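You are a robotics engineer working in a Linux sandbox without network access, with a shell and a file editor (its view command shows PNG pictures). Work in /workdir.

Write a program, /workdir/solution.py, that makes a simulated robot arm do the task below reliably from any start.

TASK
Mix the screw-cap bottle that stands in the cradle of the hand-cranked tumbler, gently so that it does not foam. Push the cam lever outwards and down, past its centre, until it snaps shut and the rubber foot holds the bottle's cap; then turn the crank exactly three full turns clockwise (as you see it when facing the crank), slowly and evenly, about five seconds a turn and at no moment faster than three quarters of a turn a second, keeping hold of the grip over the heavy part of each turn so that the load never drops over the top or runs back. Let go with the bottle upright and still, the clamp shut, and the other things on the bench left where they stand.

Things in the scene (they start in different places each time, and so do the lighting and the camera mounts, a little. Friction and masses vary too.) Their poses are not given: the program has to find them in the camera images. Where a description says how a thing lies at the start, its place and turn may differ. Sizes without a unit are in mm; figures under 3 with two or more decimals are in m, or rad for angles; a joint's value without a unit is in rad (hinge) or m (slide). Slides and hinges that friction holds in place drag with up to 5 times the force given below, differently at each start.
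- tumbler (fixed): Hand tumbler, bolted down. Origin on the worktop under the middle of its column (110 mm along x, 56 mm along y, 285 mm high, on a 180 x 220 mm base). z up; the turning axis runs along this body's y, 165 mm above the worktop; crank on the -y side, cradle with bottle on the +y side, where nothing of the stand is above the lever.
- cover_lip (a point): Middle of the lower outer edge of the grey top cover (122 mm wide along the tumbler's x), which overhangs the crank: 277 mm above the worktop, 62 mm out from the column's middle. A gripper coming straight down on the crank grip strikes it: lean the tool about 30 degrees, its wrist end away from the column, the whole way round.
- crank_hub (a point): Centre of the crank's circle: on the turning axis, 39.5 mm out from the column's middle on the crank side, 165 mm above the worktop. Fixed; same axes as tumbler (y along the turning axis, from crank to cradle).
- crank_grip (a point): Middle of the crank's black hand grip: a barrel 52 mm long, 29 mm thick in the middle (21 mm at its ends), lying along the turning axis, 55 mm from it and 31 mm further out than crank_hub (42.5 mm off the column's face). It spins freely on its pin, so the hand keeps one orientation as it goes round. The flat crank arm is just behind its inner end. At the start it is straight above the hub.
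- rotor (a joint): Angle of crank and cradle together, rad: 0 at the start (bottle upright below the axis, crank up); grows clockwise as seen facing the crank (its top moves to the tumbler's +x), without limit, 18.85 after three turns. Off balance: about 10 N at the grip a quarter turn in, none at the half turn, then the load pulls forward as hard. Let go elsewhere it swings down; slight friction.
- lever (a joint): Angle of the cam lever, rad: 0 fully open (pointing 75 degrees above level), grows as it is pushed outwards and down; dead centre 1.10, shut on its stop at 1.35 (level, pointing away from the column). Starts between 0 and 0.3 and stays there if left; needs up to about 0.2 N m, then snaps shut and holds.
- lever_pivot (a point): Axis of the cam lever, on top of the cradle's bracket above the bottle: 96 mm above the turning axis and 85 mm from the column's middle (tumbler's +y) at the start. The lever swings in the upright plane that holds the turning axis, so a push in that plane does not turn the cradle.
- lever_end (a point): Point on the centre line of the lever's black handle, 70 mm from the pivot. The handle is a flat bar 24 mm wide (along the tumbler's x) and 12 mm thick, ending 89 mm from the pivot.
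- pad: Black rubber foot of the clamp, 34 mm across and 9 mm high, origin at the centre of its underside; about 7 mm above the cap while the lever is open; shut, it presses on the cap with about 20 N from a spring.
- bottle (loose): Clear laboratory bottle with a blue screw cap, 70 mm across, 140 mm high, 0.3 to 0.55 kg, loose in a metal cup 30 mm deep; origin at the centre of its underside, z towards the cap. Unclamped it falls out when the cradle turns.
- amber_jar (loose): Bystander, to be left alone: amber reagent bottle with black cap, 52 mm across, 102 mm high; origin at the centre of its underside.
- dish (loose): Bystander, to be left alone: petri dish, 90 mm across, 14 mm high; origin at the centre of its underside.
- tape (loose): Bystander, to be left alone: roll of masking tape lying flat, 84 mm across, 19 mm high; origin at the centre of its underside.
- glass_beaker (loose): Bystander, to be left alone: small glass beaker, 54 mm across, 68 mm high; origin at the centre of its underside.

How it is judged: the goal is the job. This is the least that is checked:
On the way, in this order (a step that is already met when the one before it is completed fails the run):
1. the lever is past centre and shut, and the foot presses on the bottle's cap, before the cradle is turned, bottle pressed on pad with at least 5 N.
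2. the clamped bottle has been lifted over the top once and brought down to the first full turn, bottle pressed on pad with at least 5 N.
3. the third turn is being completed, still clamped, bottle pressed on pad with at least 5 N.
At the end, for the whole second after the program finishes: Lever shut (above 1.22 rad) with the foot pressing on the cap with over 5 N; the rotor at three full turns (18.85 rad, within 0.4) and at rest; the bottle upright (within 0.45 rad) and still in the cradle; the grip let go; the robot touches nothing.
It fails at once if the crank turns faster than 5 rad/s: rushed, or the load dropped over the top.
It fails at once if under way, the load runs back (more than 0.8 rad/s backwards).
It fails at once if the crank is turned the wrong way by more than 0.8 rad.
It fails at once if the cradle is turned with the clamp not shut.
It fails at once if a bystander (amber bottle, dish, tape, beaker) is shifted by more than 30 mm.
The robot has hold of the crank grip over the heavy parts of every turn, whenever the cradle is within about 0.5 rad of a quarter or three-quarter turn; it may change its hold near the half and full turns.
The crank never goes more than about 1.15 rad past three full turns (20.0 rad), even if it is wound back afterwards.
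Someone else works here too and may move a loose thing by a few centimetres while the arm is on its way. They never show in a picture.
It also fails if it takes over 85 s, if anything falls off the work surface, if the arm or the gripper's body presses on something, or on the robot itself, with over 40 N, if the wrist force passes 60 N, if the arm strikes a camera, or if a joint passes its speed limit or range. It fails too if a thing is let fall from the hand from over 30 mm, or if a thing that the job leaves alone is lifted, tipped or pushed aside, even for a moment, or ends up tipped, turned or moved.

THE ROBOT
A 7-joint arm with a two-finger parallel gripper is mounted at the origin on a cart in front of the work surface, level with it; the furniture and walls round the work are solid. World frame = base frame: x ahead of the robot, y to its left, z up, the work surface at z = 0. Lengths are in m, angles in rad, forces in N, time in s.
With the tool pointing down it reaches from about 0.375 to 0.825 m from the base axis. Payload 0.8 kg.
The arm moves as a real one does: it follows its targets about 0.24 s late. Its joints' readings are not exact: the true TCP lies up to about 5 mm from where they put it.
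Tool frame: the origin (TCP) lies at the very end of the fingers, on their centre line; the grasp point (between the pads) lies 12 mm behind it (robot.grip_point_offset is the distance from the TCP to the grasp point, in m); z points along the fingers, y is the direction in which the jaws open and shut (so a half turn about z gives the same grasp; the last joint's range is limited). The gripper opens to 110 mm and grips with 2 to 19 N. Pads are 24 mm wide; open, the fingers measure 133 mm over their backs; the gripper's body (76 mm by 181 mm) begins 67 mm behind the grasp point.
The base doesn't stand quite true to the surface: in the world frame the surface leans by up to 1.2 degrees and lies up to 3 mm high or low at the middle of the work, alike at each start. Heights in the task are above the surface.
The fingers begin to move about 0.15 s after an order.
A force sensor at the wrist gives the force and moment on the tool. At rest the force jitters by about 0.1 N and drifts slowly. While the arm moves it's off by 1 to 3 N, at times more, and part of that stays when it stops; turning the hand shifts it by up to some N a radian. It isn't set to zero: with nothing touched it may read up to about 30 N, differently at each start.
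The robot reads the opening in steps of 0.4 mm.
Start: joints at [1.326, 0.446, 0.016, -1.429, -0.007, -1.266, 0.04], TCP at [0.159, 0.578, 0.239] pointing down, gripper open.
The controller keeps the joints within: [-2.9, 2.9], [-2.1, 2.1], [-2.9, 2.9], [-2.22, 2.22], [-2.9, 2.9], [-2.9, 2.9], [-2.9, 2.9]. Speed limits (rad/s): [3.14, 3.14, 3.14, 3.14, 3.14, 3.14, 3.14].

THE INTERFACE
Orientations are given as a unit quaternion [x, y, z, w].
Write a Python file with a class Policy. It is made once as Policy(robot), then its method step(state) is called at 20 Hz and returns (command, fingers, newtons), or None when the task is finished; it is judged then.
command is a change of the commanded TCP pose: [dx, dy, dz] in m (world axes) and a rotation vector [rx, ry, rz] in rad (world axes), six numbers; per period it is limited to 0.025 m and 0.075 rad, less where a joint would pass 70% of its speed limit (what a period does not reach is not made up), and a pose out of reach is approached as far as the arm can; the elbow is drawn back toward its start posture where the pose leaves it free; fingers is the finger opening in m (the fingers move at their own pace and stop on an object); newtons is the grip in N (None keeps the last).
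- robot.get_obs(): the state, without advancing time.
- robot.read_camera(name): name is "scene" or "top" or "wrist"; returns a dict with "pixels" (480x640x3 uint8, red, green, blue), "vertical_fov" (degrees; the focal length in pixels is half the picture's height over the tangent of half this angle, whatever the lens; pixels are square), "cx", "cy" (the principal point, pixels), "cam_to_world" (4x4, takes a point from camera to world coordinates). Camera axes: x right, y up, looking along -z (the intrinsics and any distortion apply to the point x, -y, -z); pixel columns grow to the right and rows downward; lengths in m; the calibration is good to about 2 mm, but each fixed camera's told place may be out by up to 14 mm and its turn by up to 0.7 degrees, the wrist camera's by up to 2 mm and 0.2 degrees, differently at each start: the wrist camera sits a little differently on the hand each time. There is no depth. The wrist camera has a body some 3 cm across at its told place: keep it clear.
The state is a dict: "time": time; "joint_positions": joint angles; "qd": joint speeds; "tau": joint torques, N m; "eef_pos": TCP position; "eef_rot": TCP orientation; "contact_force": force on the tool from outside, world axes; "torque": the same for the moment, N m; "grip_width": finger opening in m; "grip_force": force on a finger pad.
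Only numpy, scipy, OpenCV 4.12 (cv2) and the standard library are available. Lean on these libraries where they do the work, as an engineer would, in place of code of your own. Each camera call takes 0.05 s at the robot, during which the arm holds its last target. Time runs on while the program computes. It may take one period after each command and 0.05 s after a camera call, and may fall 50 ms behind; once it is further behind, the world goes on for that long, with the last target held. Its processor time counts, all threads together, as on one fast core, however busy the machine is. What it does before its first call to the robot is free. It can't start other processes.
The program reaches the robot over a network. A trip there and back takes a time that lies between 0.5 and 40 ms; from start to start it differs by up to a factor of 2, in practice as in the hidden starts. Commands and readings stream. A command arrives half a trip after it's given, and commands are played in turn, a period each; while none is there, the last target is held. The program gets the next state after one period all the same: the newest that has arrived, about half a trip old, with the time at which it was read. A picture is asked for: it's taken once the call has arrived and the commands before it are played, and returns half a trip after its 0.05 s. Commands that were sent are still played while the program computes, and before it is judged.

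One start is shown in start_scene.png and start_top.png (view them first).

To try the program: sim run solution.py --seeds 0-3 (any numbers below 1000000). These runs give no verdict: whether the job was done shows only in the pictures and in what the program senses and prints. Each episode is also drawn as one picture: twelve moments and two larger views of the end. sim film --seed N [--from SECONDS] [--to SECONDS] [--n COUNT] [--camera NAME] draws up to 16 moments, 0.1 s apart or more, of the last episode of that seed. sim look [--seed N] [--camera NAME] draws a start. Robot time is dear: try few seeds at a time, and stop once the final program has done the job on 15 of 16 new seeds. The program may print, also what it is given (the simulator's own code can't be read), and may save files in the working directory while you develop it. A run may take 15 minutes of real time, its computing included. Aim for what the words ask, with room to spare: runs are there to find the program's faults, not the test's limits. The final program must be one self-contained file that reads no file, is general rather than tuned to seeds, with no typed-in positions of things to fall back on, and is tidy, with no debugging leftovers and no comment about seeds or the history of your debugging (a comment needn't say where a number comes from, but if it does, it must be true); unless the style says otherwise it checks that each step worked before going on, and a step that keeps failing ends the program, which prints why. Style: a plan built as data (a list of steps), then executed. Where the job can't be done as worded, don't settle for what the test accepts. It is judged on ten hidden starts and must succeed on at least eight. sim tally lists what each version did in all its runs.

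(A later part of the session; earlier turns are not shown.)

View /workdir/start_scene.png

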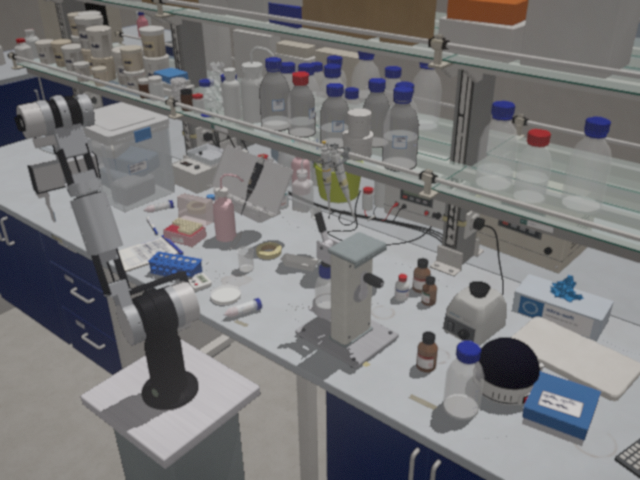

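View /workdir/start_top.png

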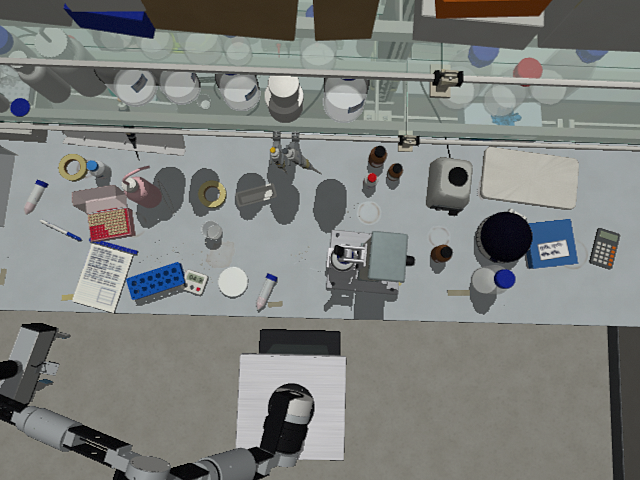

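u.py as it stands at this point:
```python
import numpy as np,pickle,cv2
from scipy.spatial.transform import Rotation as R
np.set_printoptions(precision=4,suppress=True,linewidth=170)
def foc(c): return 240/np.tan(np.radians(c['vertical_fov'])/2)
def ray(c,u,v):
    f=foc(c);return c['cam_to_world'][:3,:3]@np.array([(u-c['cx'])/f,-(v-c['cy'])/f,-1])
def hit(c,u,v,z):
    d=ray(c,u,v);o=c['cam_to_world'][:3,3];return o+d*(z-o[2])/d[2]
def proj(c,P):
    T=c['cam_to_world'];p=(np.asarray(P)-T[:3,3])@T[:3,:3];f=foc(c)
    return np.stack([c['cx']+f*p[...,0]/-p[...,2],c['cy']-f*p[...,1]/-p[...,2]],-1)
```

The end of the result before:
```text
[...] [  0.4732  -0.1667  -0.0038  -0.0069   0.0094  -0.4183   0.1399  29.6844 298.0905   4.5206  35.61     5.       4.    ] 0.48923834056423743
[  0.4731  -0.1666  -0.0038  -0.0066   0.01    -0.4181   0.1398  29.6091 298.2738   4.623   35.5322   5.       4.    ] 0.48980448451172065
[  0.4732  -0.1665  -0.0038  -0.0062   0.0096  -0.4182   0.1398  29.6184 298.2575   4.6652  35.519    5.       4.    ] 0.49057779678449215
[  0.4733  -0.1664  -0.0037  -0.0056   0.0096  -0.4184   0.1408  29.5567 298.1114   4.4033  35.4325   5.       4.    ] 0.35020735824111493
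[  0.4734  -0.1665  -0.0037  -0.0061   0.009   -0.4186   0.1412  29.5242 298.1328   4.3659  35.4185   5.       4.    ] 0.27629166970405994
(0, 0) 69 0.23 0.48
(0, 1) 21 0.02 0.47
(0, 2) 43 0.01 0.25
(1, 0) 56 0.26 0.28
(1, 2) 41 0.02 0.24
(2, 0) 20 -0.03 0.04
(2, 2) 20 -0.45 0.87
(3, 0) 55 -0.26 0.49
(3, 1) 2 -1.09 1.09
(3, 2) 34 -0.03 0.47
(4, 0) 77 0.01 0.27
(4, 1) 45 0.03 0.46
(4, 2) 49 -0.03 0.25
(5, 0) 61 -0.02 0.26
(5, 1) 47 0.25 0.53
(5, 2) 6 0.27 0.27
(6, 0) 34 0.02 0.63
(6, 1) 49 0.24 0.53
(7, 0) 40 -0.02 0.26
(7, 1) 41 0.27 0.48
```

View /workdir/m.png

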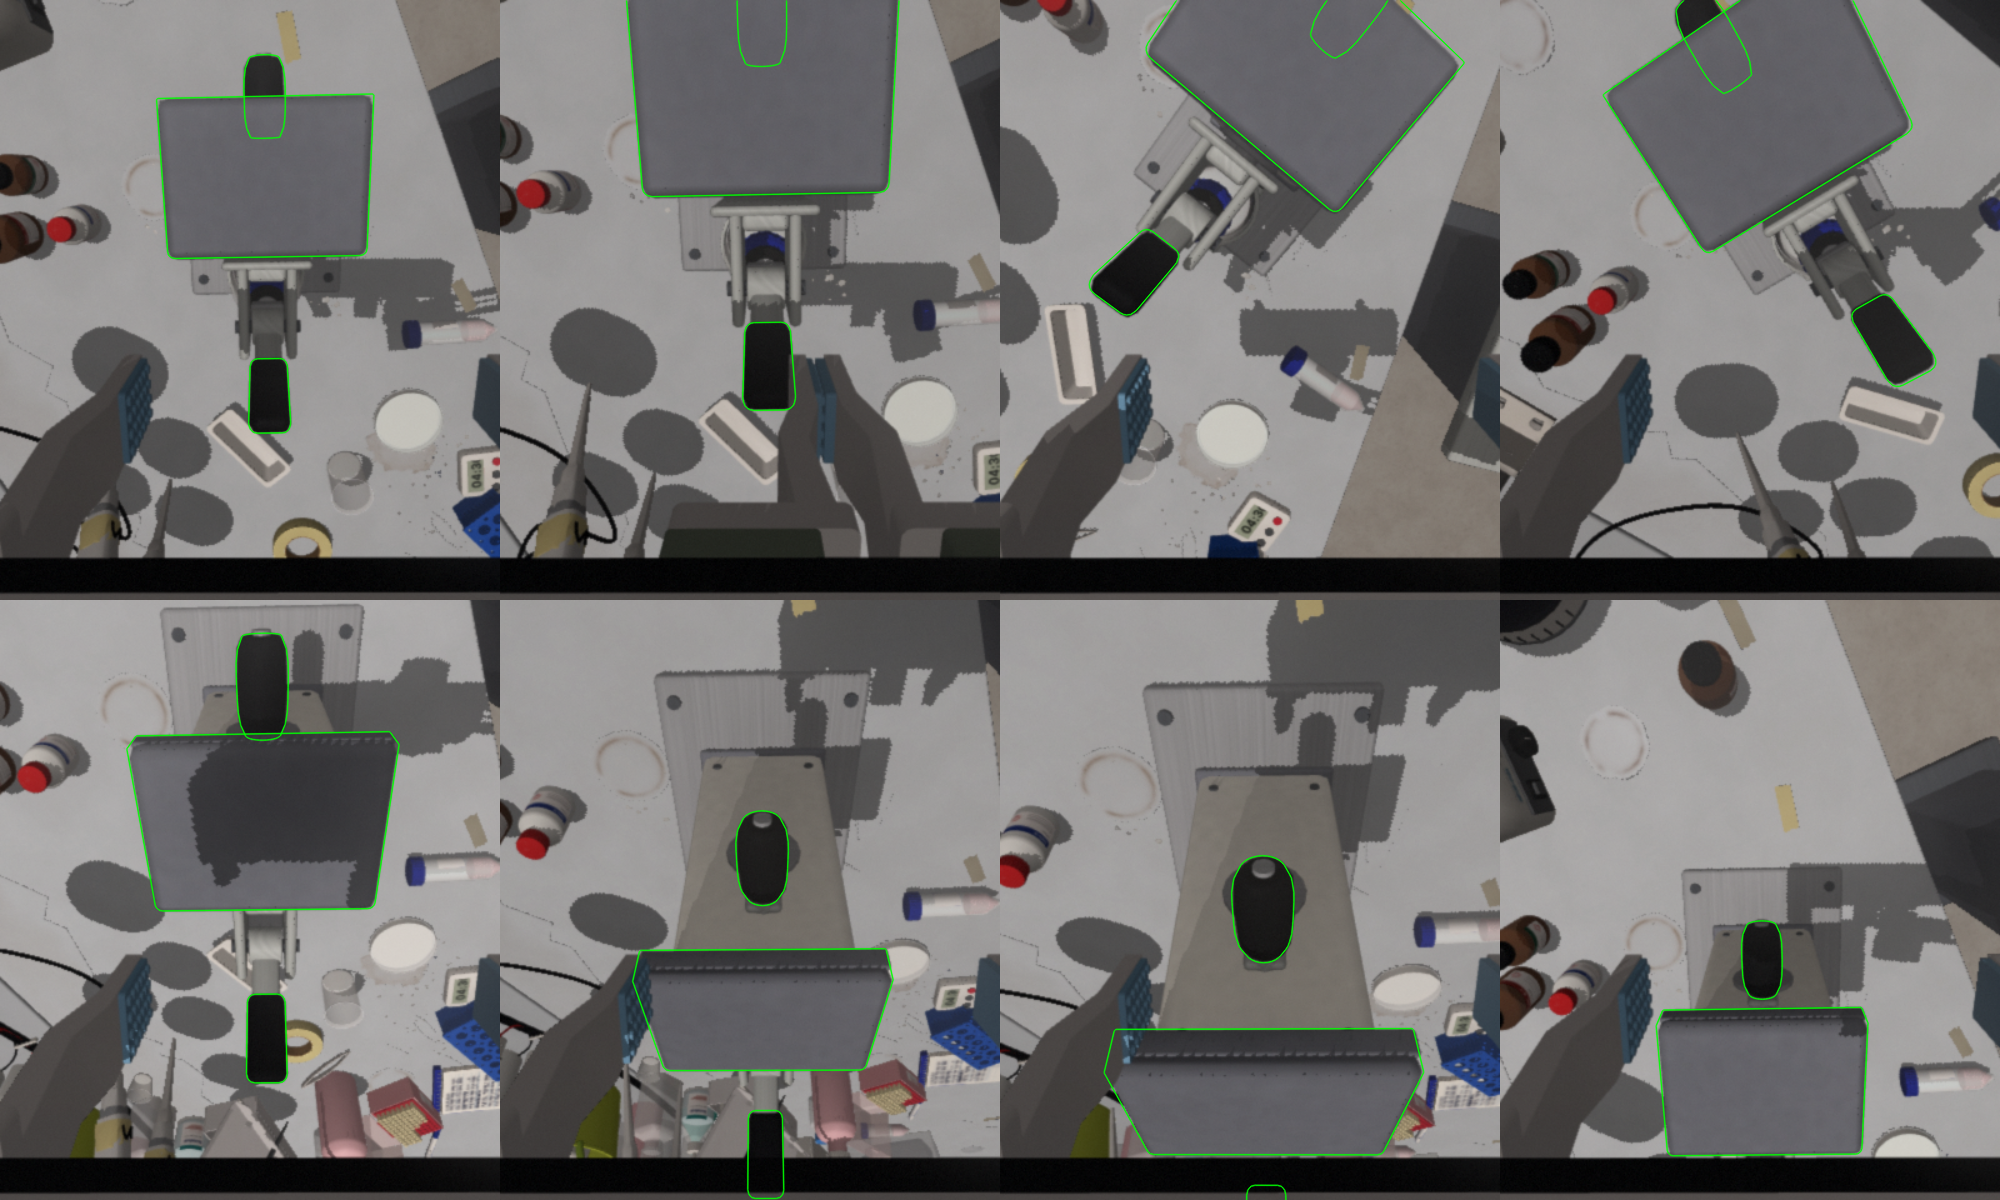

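```bash
cd /workdir; cat > b.py <<'E'
from u import *
log,im=pickle.load(open('d/probe2.pkl','rb'))
_,im0=pickle.load(open('d/probe.pkl','rb'))
top,sc=im0[0][1],im0[1][1]
def tri(obs):
    A=np.zeros((3,3));b=np.zeros(3)
    for c,u,v in obs:
        d=ray(c,u,v);d/=np.linalg.norm(d);M=np.eye(3)-np.outer(d,d);A+=M;b+=M@c['cam_to_world'][:3,3]
    p=np.linalg.solve(A,b);return p,[ (proj(c,p)-[u,v]).round(1) for c,u,v in obs]
W=[i[1] for i in im]
print('pip tip',tri([(W[1],191.5,306),(W[2],97,148),(W[3],310,346)]))
print('pip2 tip',tri([(W[1],243,377),(W[2],94,250),(W[3],385,383)]))
print('clamp low',tri([(top,409,133),(sc,425,181)]))
print('clamp up',tri([(top,445,68),(sc,436,48)]))
print('bluecap',tri([(top,514,268),(sc,464,358)]))
a=cv2.resize(top['pixels'][40:240,230:470,::-1],None,fx=4,fy=4,interpolation=cv2.INTER_CUBIC)
b=cv2.resize(sc['pixels'][100:300,240:480,::-1],None,fx=4,fy=4,interpolation=cv2.INTER_CUBIC)
cv2.imwrite('m.png',np.hstack([a,b]))
E
python3 b.py
```

View /workdir/m.png

```text
pip tip (array([ 0.6668, -0.064 ,  0.1982]), [array([ 0.7, -0.2]), array([-0.8, -0.1]), array([-0.2, -0.1])])
pip2 tip (array([0.6812, 0.0474, 0.154 ]), [array([1.2, 0.1]), array([ 1.2, -0.9]), array([-0.7,  1.6])])
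clamp low (array([ 0.6951, -0.2598,  0.3988]), [array([ 3.8, -3.3]), array([-4.2,  1.2])])
clamp up (array([ 0.6967, -0.2614,  0.735 ]), [array([ 4.9, -4.3]), array([-3.9,  1.8])])
bluecap (array([ 0.3887, -0.5683,  0.1699]), [array([ 3.3, -2.5]), array([-4.8,  1.1])])
```

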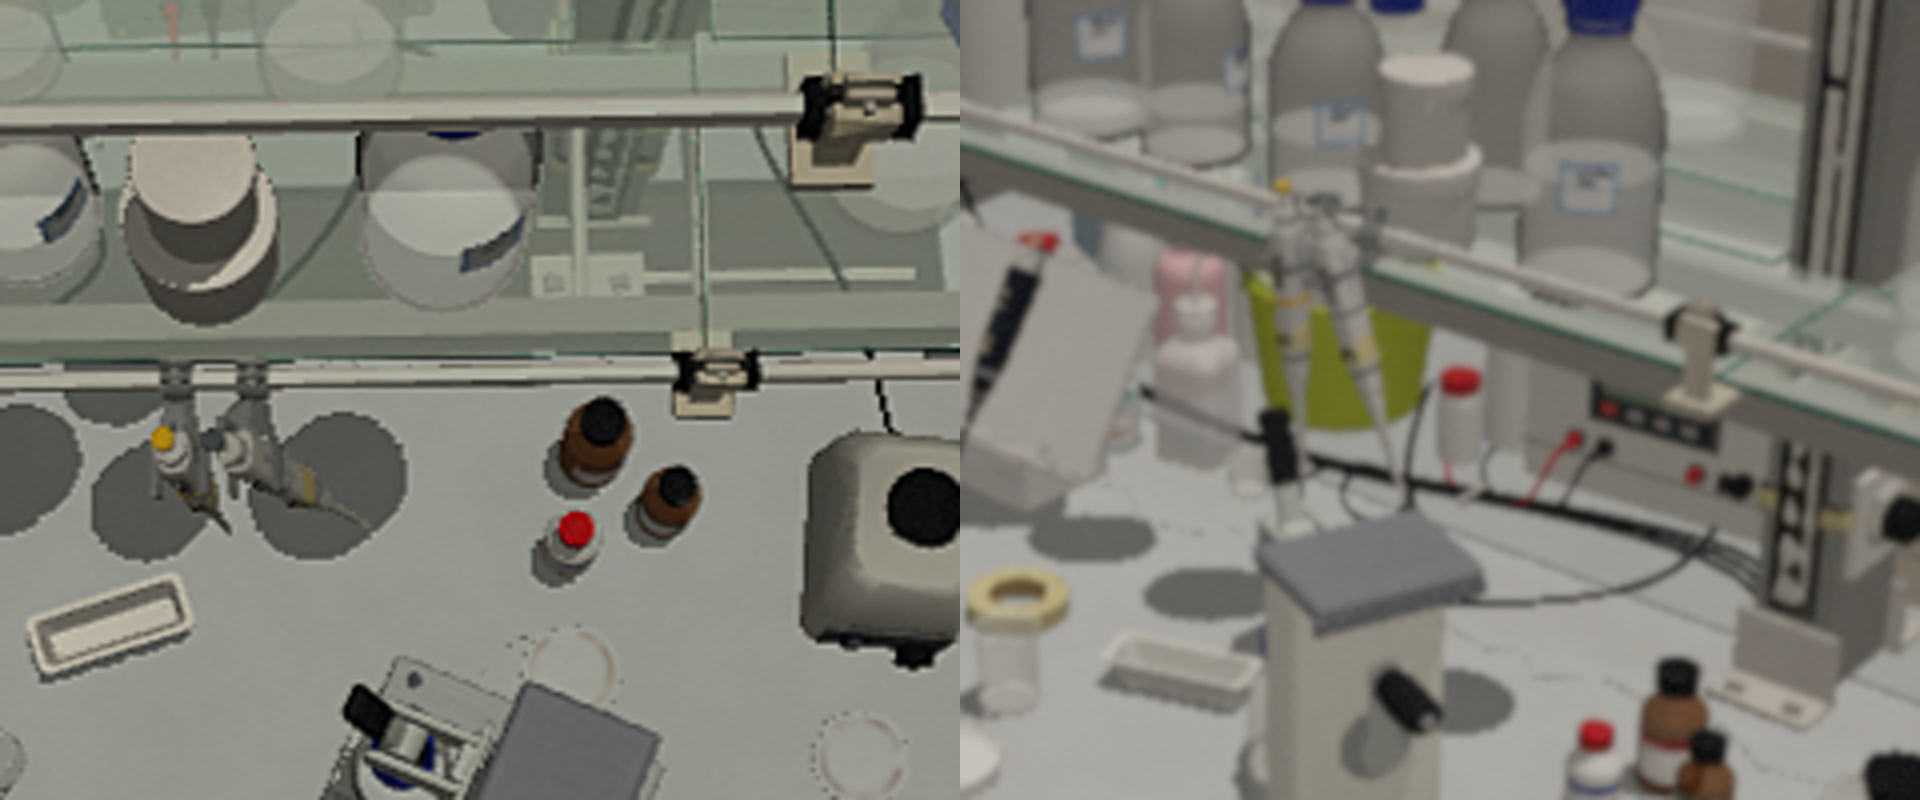

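```bash
cd /workdir; cat > solution.py <<'E'
"""Clamp the bottle in the hand tumbler and crank it through three slow turns.

The top camera gives a rough place of the tumbler; the wrist camera refines it by fitting
the outlines of the cover, the crank grip and the lever handle. The shut fingertips push
the lever over, then the hand takes the grip and follows the crank's circle, yielding to
any force across it. Policy.plan lists the steps and their checks.
"""
import itertools
from dataclasses import dataclass, replace
from typing import Callable, Optional

import cv2
import numpy as np
from scipy.ndimage import map_coordinates
from scipy.optimize import least_squares
from scipy.spatial.transform import Rotation

DT = 0.05

# The tumbler, in its own frame (m, rad).
HUB = np.array([0.0, -0.0705, 0.165])  # centre of the circle that the grip's middle follows
CRANK_RADIUS = 0.055
GRIP_THICKNESS = 0.029
PIVOT = np.array([0.0, 0.085, 0.261])
LEVER_OPEN_ELEVATION = np.radians(75)
LEVER_STOP = 1.35
LEVER_HALF_THICKNESS = 0.006
COVER_LOW = np.array([-0.061, -0.062, 0.288])
COVER_HIGH = np.array([0.061, 0.0295, 0.298])
COVER_LIP_HEIGHT = 0.277

# The hand. It leans with its wrist end towards the tumbler's -y, camera side outermost.
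OPEN = 0.11
FINGER_HALF_WIDTH = 0.012
GRIP_NEWTONS = 19.0
LEVER_LEAN = np.radians(20)
CRANK_LEAN = np.radians(34)
TRAVEL_HEIGHT = 0.41
OVERVIEW = np.array([0.0, -0.03, 0.40])
CRANK_VIEW = np.array([0.0, -0.125, 0.29])
WRIST_FREE_ROWS = 395  # the gripper fills the wrist picture below this row

# The job.
TURNS = 3
SECONDS_PER_TURN = 5.0
PUSH_RADIUS = 0.066
LEVER_SHUT = 1.26
FORCE_LIMIT = 32.0


class StepFailed(Exception):
    """A step or its check did not work; the message says why."""


# ---------------------------------------------------------------- the tumbler's model

@dataclass(frozen=True)
class Tumbler:
    """Where the tumbler stands, and the angles of its lever and crank."""
    origin: np.ndarray
    rotation: Rotation
    lever: float = 0.15
    crank: float = 0.0

    def to_world(self, points):
        return self.rotation.apply(points) + self.origin

    def tool(self, lean):
        """Hand orientation with the jaws along the tumbler's x, leaning by `lean`."""
        down = Rotation.from_matrix([[0, -1, 0], [-1, 0, 0], [0, 0, -1]])
        return self.rotation * Rotation.from_euler("x", lean) * down

    def solids(self):
        """World points whose convex hulls are the cover, the grip and the lever handle."""
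        swing = Rotation.from_euler("x", LEVER_OPEN_ELEVATION - self.lever)
        return {"cover": self.to_world(COVER),
                "grip": self.to_world(BARREL + HUB + CRANK_RADIUS * radial(self.crank)),
                "handle": self.to_world(swing.apply(HANDLE) + PIVOT)}


def radial(angle):
    """Direction from the hub to the grip at a crank angle, in the tumbler's frame."""
    return np.array([np.sin(angle), 0.0, np.cos(angle)])


def rounded_box(low, high, radius):
    ball = np.array([p for p in itertools.product((-1, -0.4, 0.4, 1), repeat=3)
                     if max(map(abs, p)) == 1]
                    + [p for p in itertools.product((-1, 0, 1), repeat=3) if any(p)])
    ball /= np.linalg.norm(ball, axis=1, keepdims=True)
    corners = np.array(list(itertools.product(*zip(np.add(low, radius), np.subtract(high, radius)))))
    return (corners[:, None] + radius * ball).reshape(-1, 3)


COVER = np.vstack([rounded_box(COVER_LOW, COVER_HIGH, 0.0044),
                   rounded_box([*COVER_LOW[:2], COVER_LIP_HEIGHT], [COVER_HIGH[0], -0.058, 0.293], 0.0015)])
HANDLE = rounded_box([-0.012, 0.0355, -LEVER_HALF_THICKNESS], [0.012, 0.089, LEVER_HALF_THICKNESS], 0.005)
BARREL = np.array([(GRIP_THICKNESS / 2 - 0.004 * s ** 4) * radial(a) + [0, 0.026 * s, 0]
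                   for s in np.linspace(-1, 1, 9) for a in np.linspace(0, 2 * np.pi, 32, endpoint=False)])


# ---------------------------------------------------------------- vision

class Picture:
    """A camera frame with its calibration; only rows above `rows` are trusted."""

    def __init__(self, frame, rows=None):
        pixels = frame["pixels"].astype(np.float32)
        self.grey = cv2.GaussianBlur(pixels.mean(axis=2), (0, 0), 0.7)
        self.size = np.array([pixels.shape[1], rows or pixels.shape[0]])
        self.focal = pixels.shape[0] / 2 / np.tan(np.radians(frame["vertical_fov"]) / 2)
        self.centre = np.array([frame["cx"], frame["cy"]])
        self.pose = np.asarray(frame["cam_to_world"])

    def project(self, points):
        p = (points - self.pose[:3, 3]) @ self.pose[:3, :3]
        return self.centre + self.focal * p[..., :2] * [1, -1] / -p[..., 2:]

    def sample(self, uv):
        return map_coordinates(self.grey, [uv[..., 1], uv[..., 0]], order=1, mode="nearest")

    def holds(self, uv):
        return np.all((uv > 4) & (uv < self.size - 4), axis=-1)


def search_tumbler(picture, low, high, yaws, cell):
    """Best match of the tumbler with its origin between the xy corners `low` and `high`.

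    The picture is resampled on level planes at the heights of the cover, the grip and the
    handle. A match is the cover's rectangle with a black bar on either side of it.
    Returns the tumbler and a score from 0 to 1.
    """
    pad = int(0.15 / cell)
    xs, ys = (a + cell * np.arange(-pad, int((b - a) / cell) + 1 + pad) for a, b in zip(low, high))
    grid = np.stack(np.meshgrid(xs, ys, indexing="ij"), axis=-1)

    def plane(height):
        uv = picture.project(np.dstack([grid, np.full(grid.shape[:2], height)]))
        return np.log(picture.sample(uv) + 10)

    def at(image, turn, x, y):
        i, j = pad + np.rint(turn @ [x, y] / cell).astype(int)
        return image[i:i + len(xs) - 2 * pad, j:j + len(ys) - 2 * pad]

    def black_bar(image, turn, places):
        inside = np.max([at(image, turn, x, y) for x in (-0.005, 0.005) for y in places], axis=0)
        left, right = (np.mean([at(image, turn, x, y) for y in places], axis=0) for x in (-0.022, 0.022))
        return np.tanh(np.maximum(np.minimum(left, right) - inside, 0) / 0.6)

    cover, grip, handle = plane(0.293), plane(0.225), plane(0.322)
    slope_x, slope_y = np.gradient(cover)
    (x0, y0), (x1, y1) = COVER_LOW[:2], COVER_HIGH[:2]
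    sides = [(0, [(x, y) for y in np.linspace(y0, y1, 8)[1:-1]]) for x in (x0, x1)]
    sides += [(1, [(x, y) for x in np.linspace(x0, x1, 8)[1:-1]]) for y in (y0, y1)]
    best, best_score = None, -1.0
    for yaw in yaws:
        rotation = Rotation.from_euler("z", yaw)
        turn = rotation.as_matrix()[:2, :2]
        edges = [cv2.dilate(np.tanh(np.abs(slope_x * nx + slope_y * ny) / 0.08), np.ones((2, 2)))
                 for nx, ny in turn.T]
        outline = np.prod([np.mean([at(edges[axis], turn, *p) for p in points], axis=0)
                           for axis, points in sides], axis=0) ** 0.5
        score = outline * np.sqrt(black_bar(grip, turn, (-0.089, -0.083))
                                  * black_bar(handle, turn, (0.104, 0.109)))
        i, j = np.unravel_index(score.argmax(), score.shape)
        if score[i, j] > best_score:
            best, best_score = Tumbler(np.append(grid[i + pad, j + pad], 0.0), rotation), score[i, j]
    return best, best_score


class Outline:
    """Points every few pixels round the outline of a convex solid, with outward normals."""

    def __init__(self, picture, solid, spacing=5.0):
        self.picture = picture
        uv = picture.project(solid)
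        hull = cv2.convexHull(uv.astype(np.float32), returnPoints=False).ravel()
        self.polygon = uv[hull].astype(np.float32)
        sides = uv[np.roll(hull, -1)] - uv[hull]
        lengths = np.linalg.norm(sides, axis=1)
        starts = np.cumsum(lengths) - lengths
        along = np.arange(0, lengths.sum(), spacing)
        side = np.searchsorted(starts, along, "right") - 1
        self.first, self.second = hull[side], np.roll(hull, -1)[side]
        self.share = ((along - starts[side]) / lengths[side])[:, None]
        self.normals = sides[side, ::-1] * [1, -1] / lengths[side, None]
        self.points = self.locate(solid)

    def locate(self, solid):
        """The same outline points in the picture after the solid has moved a little."""
        return self.picture.project(solid[self.first] * (1 - self.share) + solid[self.second] * self.share)

    def covers(self, points):
        return np.array([cv2.pointPolygonTest(self.polygon, tuple(p), True) > -3 for p in points])

    def darkness(self):
        """How much darker the picture is just inside the outline than just outside it."""
        inner, outer = (np.log(self.picture.sample(self.points + d * self.normals) + 10) for d in (-3, 3))
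        return np.mean((outer - inner) * self.picture.holds(self.points))

    def find_edges(self, reach, black):
        """The strongest edge within `reach` pixels along each normal, and whether there is one."""
        offsets = np.arange(-reach - 0.5, reach + 0.6, 0.25)
        profile = self.picture.sample(self.points[:, None] + offsets[:, None] * self.normals[:, None])
        profile = np.log(profile + 40)
        steps = profile[:, 4:] - profile[:, :-4]
        steps = steps if black else np.abs(steps)
        peak = steps.argmax(axis=1)
        found = (steps.max(axis=1) > 0.025) & (peak > 0) & (peak < steps.shape[1] - 1)
        return self.points + offsets[2:-2][peak, None] * self.normals, found


def scan_angle(picture, tumbler, joint, part, angles):
    """The tumbler with `joint` at the angle where the black `part` matches the picture best."""
    options = [replace(tumbler, **{joint: angle}) for angle in angles]
    return max(options, key=lambda t: Outline(picture, t.solids()[part]).darkness())


def fit_tumbler(picture, guess, parts, free_joint=None):
    """Refine `guess` so that the outlines of `parts` lie on the picture's edges.

    The guess acts as a weak prior on place and heading and a firm one on lean.
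    Raises StepFailed if too little of any part's outline is found.
    """
    prior = np.array([0.02, 0.02, 0.02, 0.002, 0.002, 0.02, 1.0])
    middle = np.array([0.0, 0.0, 0.25])

    def moved(x):
        rotation = guess.rotation * Rotation.from_rotvec(x[3:6])
        joint = {free_joint: getattr(guess, free_joint) + x[6]} if free_joint else {}
        origin = guess.to_world(middle + x[:3]) - rotation.apply(middle)
        return replace(guess, origin=origin, rotation=rotation, **joint)

    def misses(x, matches):
        solids = moved(x).solids()
        return [np.sum((outline.locate(solids[part]) - edges) * outline.normals, axis=1)[found]
                for part, outline, edges, found, _ in matches]

    x = np.zeros(7)
    for reach in (10, 7, 4, 2.5):
        outlines = {part: Outline(picture, solid) for part, solid in moved(x).solids().items()}
        matches = []
        for part in parts:
            outline = outlines[part]
            visible = picture.holds(outline.points)
            if part == "grip":
                visible &= ~outlines["cover"].covers(outline.points)
            edges, found = outline.find_edges(reach, black=part != "cover")
            matches.append((part, outline, edges, found & visible, visible.sum()))
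        x = least_squares(lambda x: np.concatenate(misses(x, matches) + [0.5 * x / prior]), x,
                          loss="soft_l1", f_scale=max(0.5, reach / 6), x_scale=prior,
                          ftol=1e-3, max_nfev=12).x
    for miss, (part, *_, visible) in zip(misses(x, matches), matches):
        share = np.sum(np.abs(miss) < 1.5) / max(visible, 10)
        if share < 0.5:
            raise StepFailed(f"only {share:.0%} of the {part}'s outline is where it should be")
    return moved(x)


# ---------------------------------------------------------------- motion

def ease(seconds):
    """A smooth rise to 1, one value per period."""
    count = max(1, round(seconds / DT))
    return 0.5 - 0.5 * np.cos(np.pi * np.arange(1, count + 1) / count)


def even_sweep(distance, speed, ramp):
    """Values from 0 to `distance`, one per period: a steady `speed` with `ramp` seconds at each end."""
    rates = np.convolve(np.ones(round(abs(distance) / speed / DT)), np.hanning(round(ramp / DT) + 1))
    return distance * np.cumsum(rates) / rates.sum()


class Arm:
    """Turns wanted poses into commands. The moving methods yield one command per period."""

    def __init__(self, state):
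        self.state = state
        self.fingers, self.newtons = OPEN, GRIP_NEWTONS
        self.position, self.rotation = self.measured()
        self.tare = np.array(state["contact_force"])

    def measured(self):
        return np.array(self.state["eef_pos"]), Rotation.from_quat(self.state["eef_rot"])

    def force(self):
        return self.state["contact_force"] - self.tare

    def command(self, position, rotation):
        change = np.append(position - self.position, (rotation * self.rotation.inv()).as_rotvec())
        self.position, self.rotation = position, rotation
        return change, self.fingers, self.newtons

    def wait(self, seconds):
        for _ in range(round(seconds / DT)):
            yield self.command(self.position, self.rotation)

    def zero_force(self):
        readings = []
        for command in self.wait(0.25):
            yield command
            readings.append(self.state["contact_force"])
        self.tare = np.mean(readings, axis=0)

    def set_fingers(self, opening, seconds):
        start = self.state["grip_width"]
        for share in ease(seconds):
            self.fingers = start + share * (opening - start)
            yield from self.wait(DT)

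    def move(self, position, rotation, speed=0.15, limit=15.0):
        """A straight free move at a mean `speed`, which stops if the hand meets something."""
        start, start_rotation = self.position, self.rotation
        start_force = self.force()
        turn = (rotation * start_rotation.inv()).as_rotvec()
        for share in ease(max(0.5, np.linalg.norm(position - start) / speed, np.linalg.norm(turn) / 0.7)):
            yield self.command(start + share * (position - start),
                               Rotation.from_rotvec(share * turn) * start_rotation)
            if np.linalg.norm(self.force() - start_force) > limit:
                yield from self.move(start, start_rotation, limit=np.inf)
                raise StepFailed("the hand met something on its way")

    def swing(self, position, rotation, speed=0.25):
        """A long move that goes round the base instead of straight past it."""
        def polar(p):
            return np.array([np.hypot(p[0], p[1]), np.arctan2(p[1], p[0]), p[2]])

        start, end, start_rotation = polar(self.position), polar(position), self.rotation
        sweep = end[1] - start[1]
        twist = (Rotation.from_euler("z", -sweep) * rotation * start_rotation.inv()).as_rotvec()
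        seconds = max(np.linalg.norm(position - self.position) / speed,
                      (abs(sweep) + np.linalg.norm(twist)) / 0.85)
        for share in ease(max(seconds, 0.5)):
            reach, heading, height = start + share * (end - start)
            yield self.command(np.array([reach * np.cos(heading), reach * np.sin(heading), height]),
                               Rotation.from_euler("z", share * sweep)
                               * Rotation.from_rotvec(share * twist) * start_rotation)

    def settle(self):
        """Come to rest in free space, then count further commands from where the hand really is."""
        yield from self.wait(0.7)
        position, rotation = self.measured()
        miss = np.linalg.norm(position - self.position)
        self.position, self.rotation = position, rotation
        if miss > 0.008:
            raise StepFailed(f"the hand stopped {1000 * miss:.0f} mm from its target")


# ---------------------------------------------------------------- the job

@dataclass(frozen=True)
class Step:
    """`act` and `check` yield commands and raise StepFailed; `recover` prepares another try."""
    name: str
    act: Callable
    check: Optional[Callable] = None
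    recover: Optional[Callable] = None
    tries: int = 3


class Policy:
    def __init__(self, robot):
        self.robot = robot
        self.arm = None
        self.tumbler = None
        self.plan = [
            Step("find the tumbler", self.find_tumbler),
            Step("bring the hand over it", self.go_to_overview),
            Step("measure its place", self.measure_tumbler, recover=self.shift_view),
            Step("shut the lever", self.push_lever, self.check_lever_shut, self.back_to_overview),
            Step("measure the crank", self.measure_crank),
            Step("take hold of the grip", self.take_grip, self.check_grip_held, self.let_go),
            Step("turn the crank", self.turn_crank, self.check_grip_held, tries=1),
            Step("let go", self.let_go, self.check_crank_at_rest),
            Step("look at the clamp", self.back_to_overview, self.check_lever_shut),
        ]
        self.commands = self.execute()

    def step(self, state):
        if self.arm is None:
            self.arm = Arm(state)
        self.arm.state = state
        return next(self.commands, None)

    def execute(self):
        for step in self.plan:
            for attempt in range(step.tries):
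                try:
                    if attempt and step.recover:
                        yield from step.recover()
                    yield from step.act()
                    if step.check:
                        yield from step.check()
                    break
                except StepFailed as failure:
                    print(f"{step.name}, try {attempt + 1} of {step.tries}: {failure}")
            else:
                print(f"Stopped: could not {step.name}.")
                return
        print(f"Done: {TURNS} turns made, the clamp is shut and the crank is at rest on top.")

    def go(self, point, lean, speed=0.15):
        """Move the TCP to a point given in the tumbler's frame."""
        yield from self.arm.move(self.tumbler.to_world(point), self.tumbler.tool(lean), speed)

    def look(self):
        return Picture(self.robot.read_camera("wrist"), WRIST_FREE_ROWS)

    # Finding the tumbler

    def find_tumbler(self):
        yield from self.arm.wait(DT)
        picture = Picture(self.robot.read_camera("top"))
        self.tumbler, score = search_tumbler(picture, (0.28, -0.55), (0.75, 0.55),
                                             np.radians(np.arange(-180, 180, 5)), cell=0.003)
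        if score < 0.3:
            raise StepFailed(f"nothing in the top picture looks like it (best match {score:.2f})")

    def go_to_overview(self):
        arm = self.arm
        yield from arm.move(np.append(arm.position[:2], TRAVEL_HEIGHT), arm.rotation)
        yield from arm.swing(self.tumbler.to_world(OVERVIEW), self.tumbler.tool(LEVER_LEAN))
        yield from arm.settle()

    def shift_view(self):
        yield from self.arm.move(self.arm.position + [0, 0, 0.025], self.arm.rotation)
        yield from self.arm.settle()

    def measure_tumbler(self):
        picture, rough = self.look(), self.tumbler
        yaws = rough.rotation.as_euler("ZYX")[0] + np.radians(np.arange(-10, 11, 2))
        found, _ = search_tumbler(picture, rough.origin[:2] - 0.05, rough.origin[:2] + 0.05, yaws, cell=0.002)
        found = fit_tumbler(picture, found, ("cover", "grip"))
        found = scan_angle(picture, found, "lever", "handle", np.arange(0, LEVER_STOP, 0.04))
        self.tumbler = fit_tumbler(picture, found, ("cover", "grip", "handle"), "lever")
        yield from self.arm.wait(DT)

    # The lever

    @staticmethod
    def push_point(angle):
        """TCP, in the tumbler's frame, at which the fingertips touch the lever at `angle`."""
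        elevation = LEVER_OPEN_ELEVATION - angle
        standoff = LEVER_HALF_THICKNESS + FINGER_HALF_WIDTH * abs(np.sin(elevation - LEVER_LEAN))
        return PIVOT + Rotation.from_euler("x", elevation).apply([0, PUSH_RADIUS, standoff])

    def push_lever(self):
        arm, tumbler = self.arm, self.tumbler
        start = tumbler.lever - 0.2
        arm.fingers = 0.0
        yield from self.go(np.append(self.push_point(start)[:2], 0.375), LEVER_LEAN, speed=0.1)
        yield from arm.settle()
        yield from self.go(self.push_point(start), LEVER_LEAN, speed=0.06)
        yield from arm.wait(0.3)
        yield from arm.zero_force()
        for angle in start + even_sweep(LEVER_STOP - start, speed=0.5, ramp=0.8):
            yield arm.command(tumbler.to_world(self.push_point(angle)), arm.rotation)
            if np.linalg.norm(arm.force()) > 25:
                raise StepFailed("the lever resists too much")
        yield from arm.wait(0.5)
        yield from self.back_to_overview()

    def back_to_overview(self):
        arm = self.arm
        yield from arm.move(np.append(arm.position[:2], 0.38), arm.rotation, limit=np.inf)
        arm.fingers = OPEN
        yield from self.go(OVERVIEW, LEVER_LEAN)
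        yield from arm.settle()

    def check_lever_shut(self):
        picture = self.look()
        found = fit_tumbler(picture, self.tumbler, ("cover", "grip"))
        found = scan_angle(picture, found, "lever", "handle", np.arange(0, LEVER_STOP + 0.1, 0.04))
        self.tumbler = fit_tumbler(picture, found, ("cover", "grip", "handle"), "lever")
        yield from self.arm.wait(DT)
        if self.tumbler.lever < LEVER_SHUT:
            raise StepFailed(f"the lever stands at {self.tumbler.lever:.2f} rad, short of its stop")

    # The crank

    def grasp_point(self, angle):
        """TCP, in the tumbler's frame, that has the grip between the pads at a crank angle."""
        along_fingers = np.array([0.0, np.sin(CRANK_LEAN), -np.cos(CRANK_LEAN)])
        return HUB + CRANK_RADIUS * radial(angle) + self.robot.grip_point_offset * along_fingers

    def see_crank(self):
        picture = self.look()
        found = scan_angle(picture, self.tumbler, "crank", "grip", np.arange(-0.6, 0.61, 0.05))
        return fit_tumbler(picture, found, ("cover", "grip"), "crank")

    def measure_crank(self):
        yield from self.go(CRANK_VIEW + [0, 0, 0.07], CRANK_LEAN)
        yield from self.go(CRANK_VIEW, CRANK_LEAN, speed=0.1)
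        yield from self.arm.settle()
        self.tumbler = self.see_crank()

    def take_grip(self):
        arm = self.arm
        arm.fingers = 0.06
        yield from self.go(self.grasp_point(self.tumbler.crank), CRANK_LEAN, speed=0.06)
        yield from arm.wait(0.5)
        yield from arm.zero_force()
        yield from arm.set_fingers(0.02, seconds=1.2)
        arm.fingers = 0.0
        yield from arm.wait(0.6)

    def check_grip_held(self):
        yield from self.arm.wait(DT)
        width = self.arm.state["grip_width"]
        if abs(width - GRIP_THICKNESS) > 0.005:
            raise StepFailed(f"the fingers are {1000 * width:.0f} mm apart, which is not the grip")

    def turn_crank(self):
        arm, tumbler = self.arm, self.tumbler
        angles = tumbler.crank + even_sweep(2 * np.pi * TURNS - tumbler.crank,
                                            2 * np.pi / SECONDS_PER_TURN, ramp=0.8)
        for angle in angles:
            yield arm.command(tumbler.to_world(self.grasp_point(angle)), arm.rotation)
            if np.linalg.norm(arm.force()) > FORCE_LIMIT:
                raise StepFailed("the crank resists too much")
        yield from arm.wait(0.8)

    def let_go(self):
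        arm = self.arm
        yield from arm.set_fingers(0.04, seconds=1.0)
        arm.fingers = 0.07
        yield from arm.wait(0.5)
        yield from self.go(CRANK_VIEW, CRANK_LEAN, speed=0.08)
        arm.fingers = OPEN
        yield from arm.settle()

    def check_crank_at_rest(self):
        before = self.see_crank()
        yield from self.arm.wait(0.25)
        after = self.see_crank()
        if abs(after.crank) > 0.2 or abs(after.crank - before.crank) > 0.01:
            raise StepFailed(f"the crank is not still on top ({before.crank:.2f}, then {after.crank:.2f} rad)")
E
for s in $(seq 10 33); do sim look --seed $s --camera top >/dev/null; done
cat > t.py <<'E'
from u import *
import time, solution as S
_,im0=pickle.load(open('d/probe.pkl','rb'))
top=im0[0][1]
out=[]
for f in ['start_top.png']+[f'pics/look_{i}.png' for i in [1,2,3,4,5,6]+list(range(9,33))]:
    i=cv2.imread(f);p=S.Picture(dict(top,pixels=i[...,::-1]));t0=time.process_time()
    t,s=S.search_tumbler(p,(.28,-.55),(.75,.55),np.radians(np.arange(-180,180,5)),.003)
    dt=time.process_time()-t0
    yaw=t.rotation.as_euler('ZYX',degrees=True)[0]
    _,s2=S.search_tumbler(p,(.28,-.55),(.75,.55),np.radians(yaw+np.arange(40,320,5)),.003)
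    print(f,t.origin,yaw.round(),round(s,2),round(s2,2),round(dt,2))
    i=cv2.resize(i[120:320,280:480],None,fx=1.5,fy=1.5)
    for P in t.solids().values(): cv2.polylines(i,[np.int32((S.Outline(p,P).polygon-[280,120])*1.5)],True,(0,255,0))
    out.append(i)
cv2.imwrite('m.png',np.vstack([np.hstack(out[k:k+6]) for k in range(0,30,6)]))
log,im=pickle.load(open('d/probe2.pkl','rb'))
p=S.Picture(im[4][1],395);t0=time.process_time()
t,s=S.search_tumbler(p,(.42,-.2),(.52,-.1),np.radians(np.arange(-35,-14,2)),.002);print(t.origin,t.rotation.as_rotvec(),s,time.process_time()-t0)
t=S.fit_tumbler(p,t,('cover','grip'));t=S.scan_angle(p,t,'lever','handle',np.arange(0,1.35,.04));t=S.fit_tumbler(p,t,('cover','grip','handle'),'lever');print(t.to_world([0,-.07,.22]),t.rotation.as_rotvec(),t.lever,time.process_time()-t0)
for k in (5,6):
    u=S.fit_tumbler(S.Picture(im[k][1],395),t,('cover','grip'),'crank');print(u.to_world([0,-.07,.22]),u.rotation.as_rotvec(),u.crank)
E
python3 t.py
```

View /workdir/m.png

```text
start_top.png [ 0.418 -0.187  0.   ] -5.0 0.83 0.27 0.61
pics/look_1.png [ 0.466 -0.145  0.   ] -25.0 0.94 0.31 0.58
pics/look_2.png [ 0.466 -0.142  0.   ] -20.0 0.86 0.32 0.6
pics/look_3.png [ 0.484 -0.19   0.   ] -15.0 0.92 0.46 0.61
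pics/look_4.png [ 0.46  -0.097  0.   ] -5.0 0.83 0.26 0.61
pics/look_5.png [ 0.445 -0.232  0.   ] -35.0 0.83 0.27 0.62
pics/look_6.png [ 0.421 -0.259  0.   ] -10.0 0.7 0.26 0.62
pics/look_9.png [ 0.403 -0.277  0.   ] -15.0 0.51 0.27 0.63
pics/look_10.png [ 0.388 -0.256  0.   ] -50.0 0.69 0.26 0.65
pics/look_11.png [ 0.49  -0.247  0.   ] -15.0 0.81 0.28 0.61
pics/look_12.png [ 0.421 -0.154  0.   ] -10.0 0.82 0.17 0.62
pics/look_13.png [ 0.418 -0.16   0.   ] -15.0 0.85 0.27 0.64
pics/look_14.png [ 0.484 -0.229  0.   ] -20.0 0.82 0.23 0.63
pics/look_15.png [ 0.439 -0.178  0.   ] -10.0 0.77 0.28 0.63
pics/look_16.png [ 0.409 -0.286  0.   ] -5.0 0.61 0.2 0.63
pics/look_17.png [ 0.472 -0.166  0.   ] -30.0 0.87 0.28 0.62
pics/look_18.png [ 0.448 -0.229  0.   ] -50.0 0.97 0.31 0.65
pics/look_19.png [ 0.385 -0.097  0.   ] -25.0 0.86 0.21 0.61
pics/look_20.png [ 0.442 -0.16   0.   ] -30.0 0.8 0.27 0.61
pics/look_21.png [ 0.433 -0.262  0.   ] -35.0 0.73 0.35 0.62
pics/look_22.png [ 0.499 -0.106  0.   ] -5.0 0.57 0.26 0.62
pics/look_23.png [ 0.391 -0.262  0.   ] -40.0 0.92 0.33 0.62
pics/look_24.png [ 0.43  -0.337  0.   ] -50.0 0.45 0.24 0.6
pics/look_25.png [ 0.379 -0.238  0.   ] -20.0 0.86 0.4 0.61
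pics/look_26.png [ 0.451 -0.244  0.   ] -5.0 0.84 0.27 0.57
pics/look_27.png [ 0.433 -0.214  0.   ] -40.0 0.84 0.28 0.58
pics/look_28.png [ 0.424 -0.268  0.   ] -40.0 0.76 0.3 0.6
pics/look_29.png [ 0.412 -0.22   0.   ] -25.0 0.9 0.27 0.63
pics/look_30.png [ 0.463 -0.217  0.   ] -5.0 0.67 0.3 0.64
pics/look_31.png [ 0.442 -0.292  0.   ] -10.0 0.92 0.32 0.61
pics/look_32.png [ 0.463 -0.151  0.   ] -35.0 0.87 0.31 0.64
[ 0.474 -0.166  0.   ] [ 0.      0.     -0.4014] 0.7737294299501284 0.032941350999998065
[ 0.4477 -0.2289  0.2159] [ 0.0038  0.0015 -0.4199] 0.10632369476278368 0.15463163300000105
[ 0.4472 -0.2286  0.2163] [ 0.0025  0.0019 -0.4205] -0.0003457008570474232
[ 0.4463 -0.2276  0.2155] [-0.0292  0.0104 -0.4218] 0.022104796540525173
```

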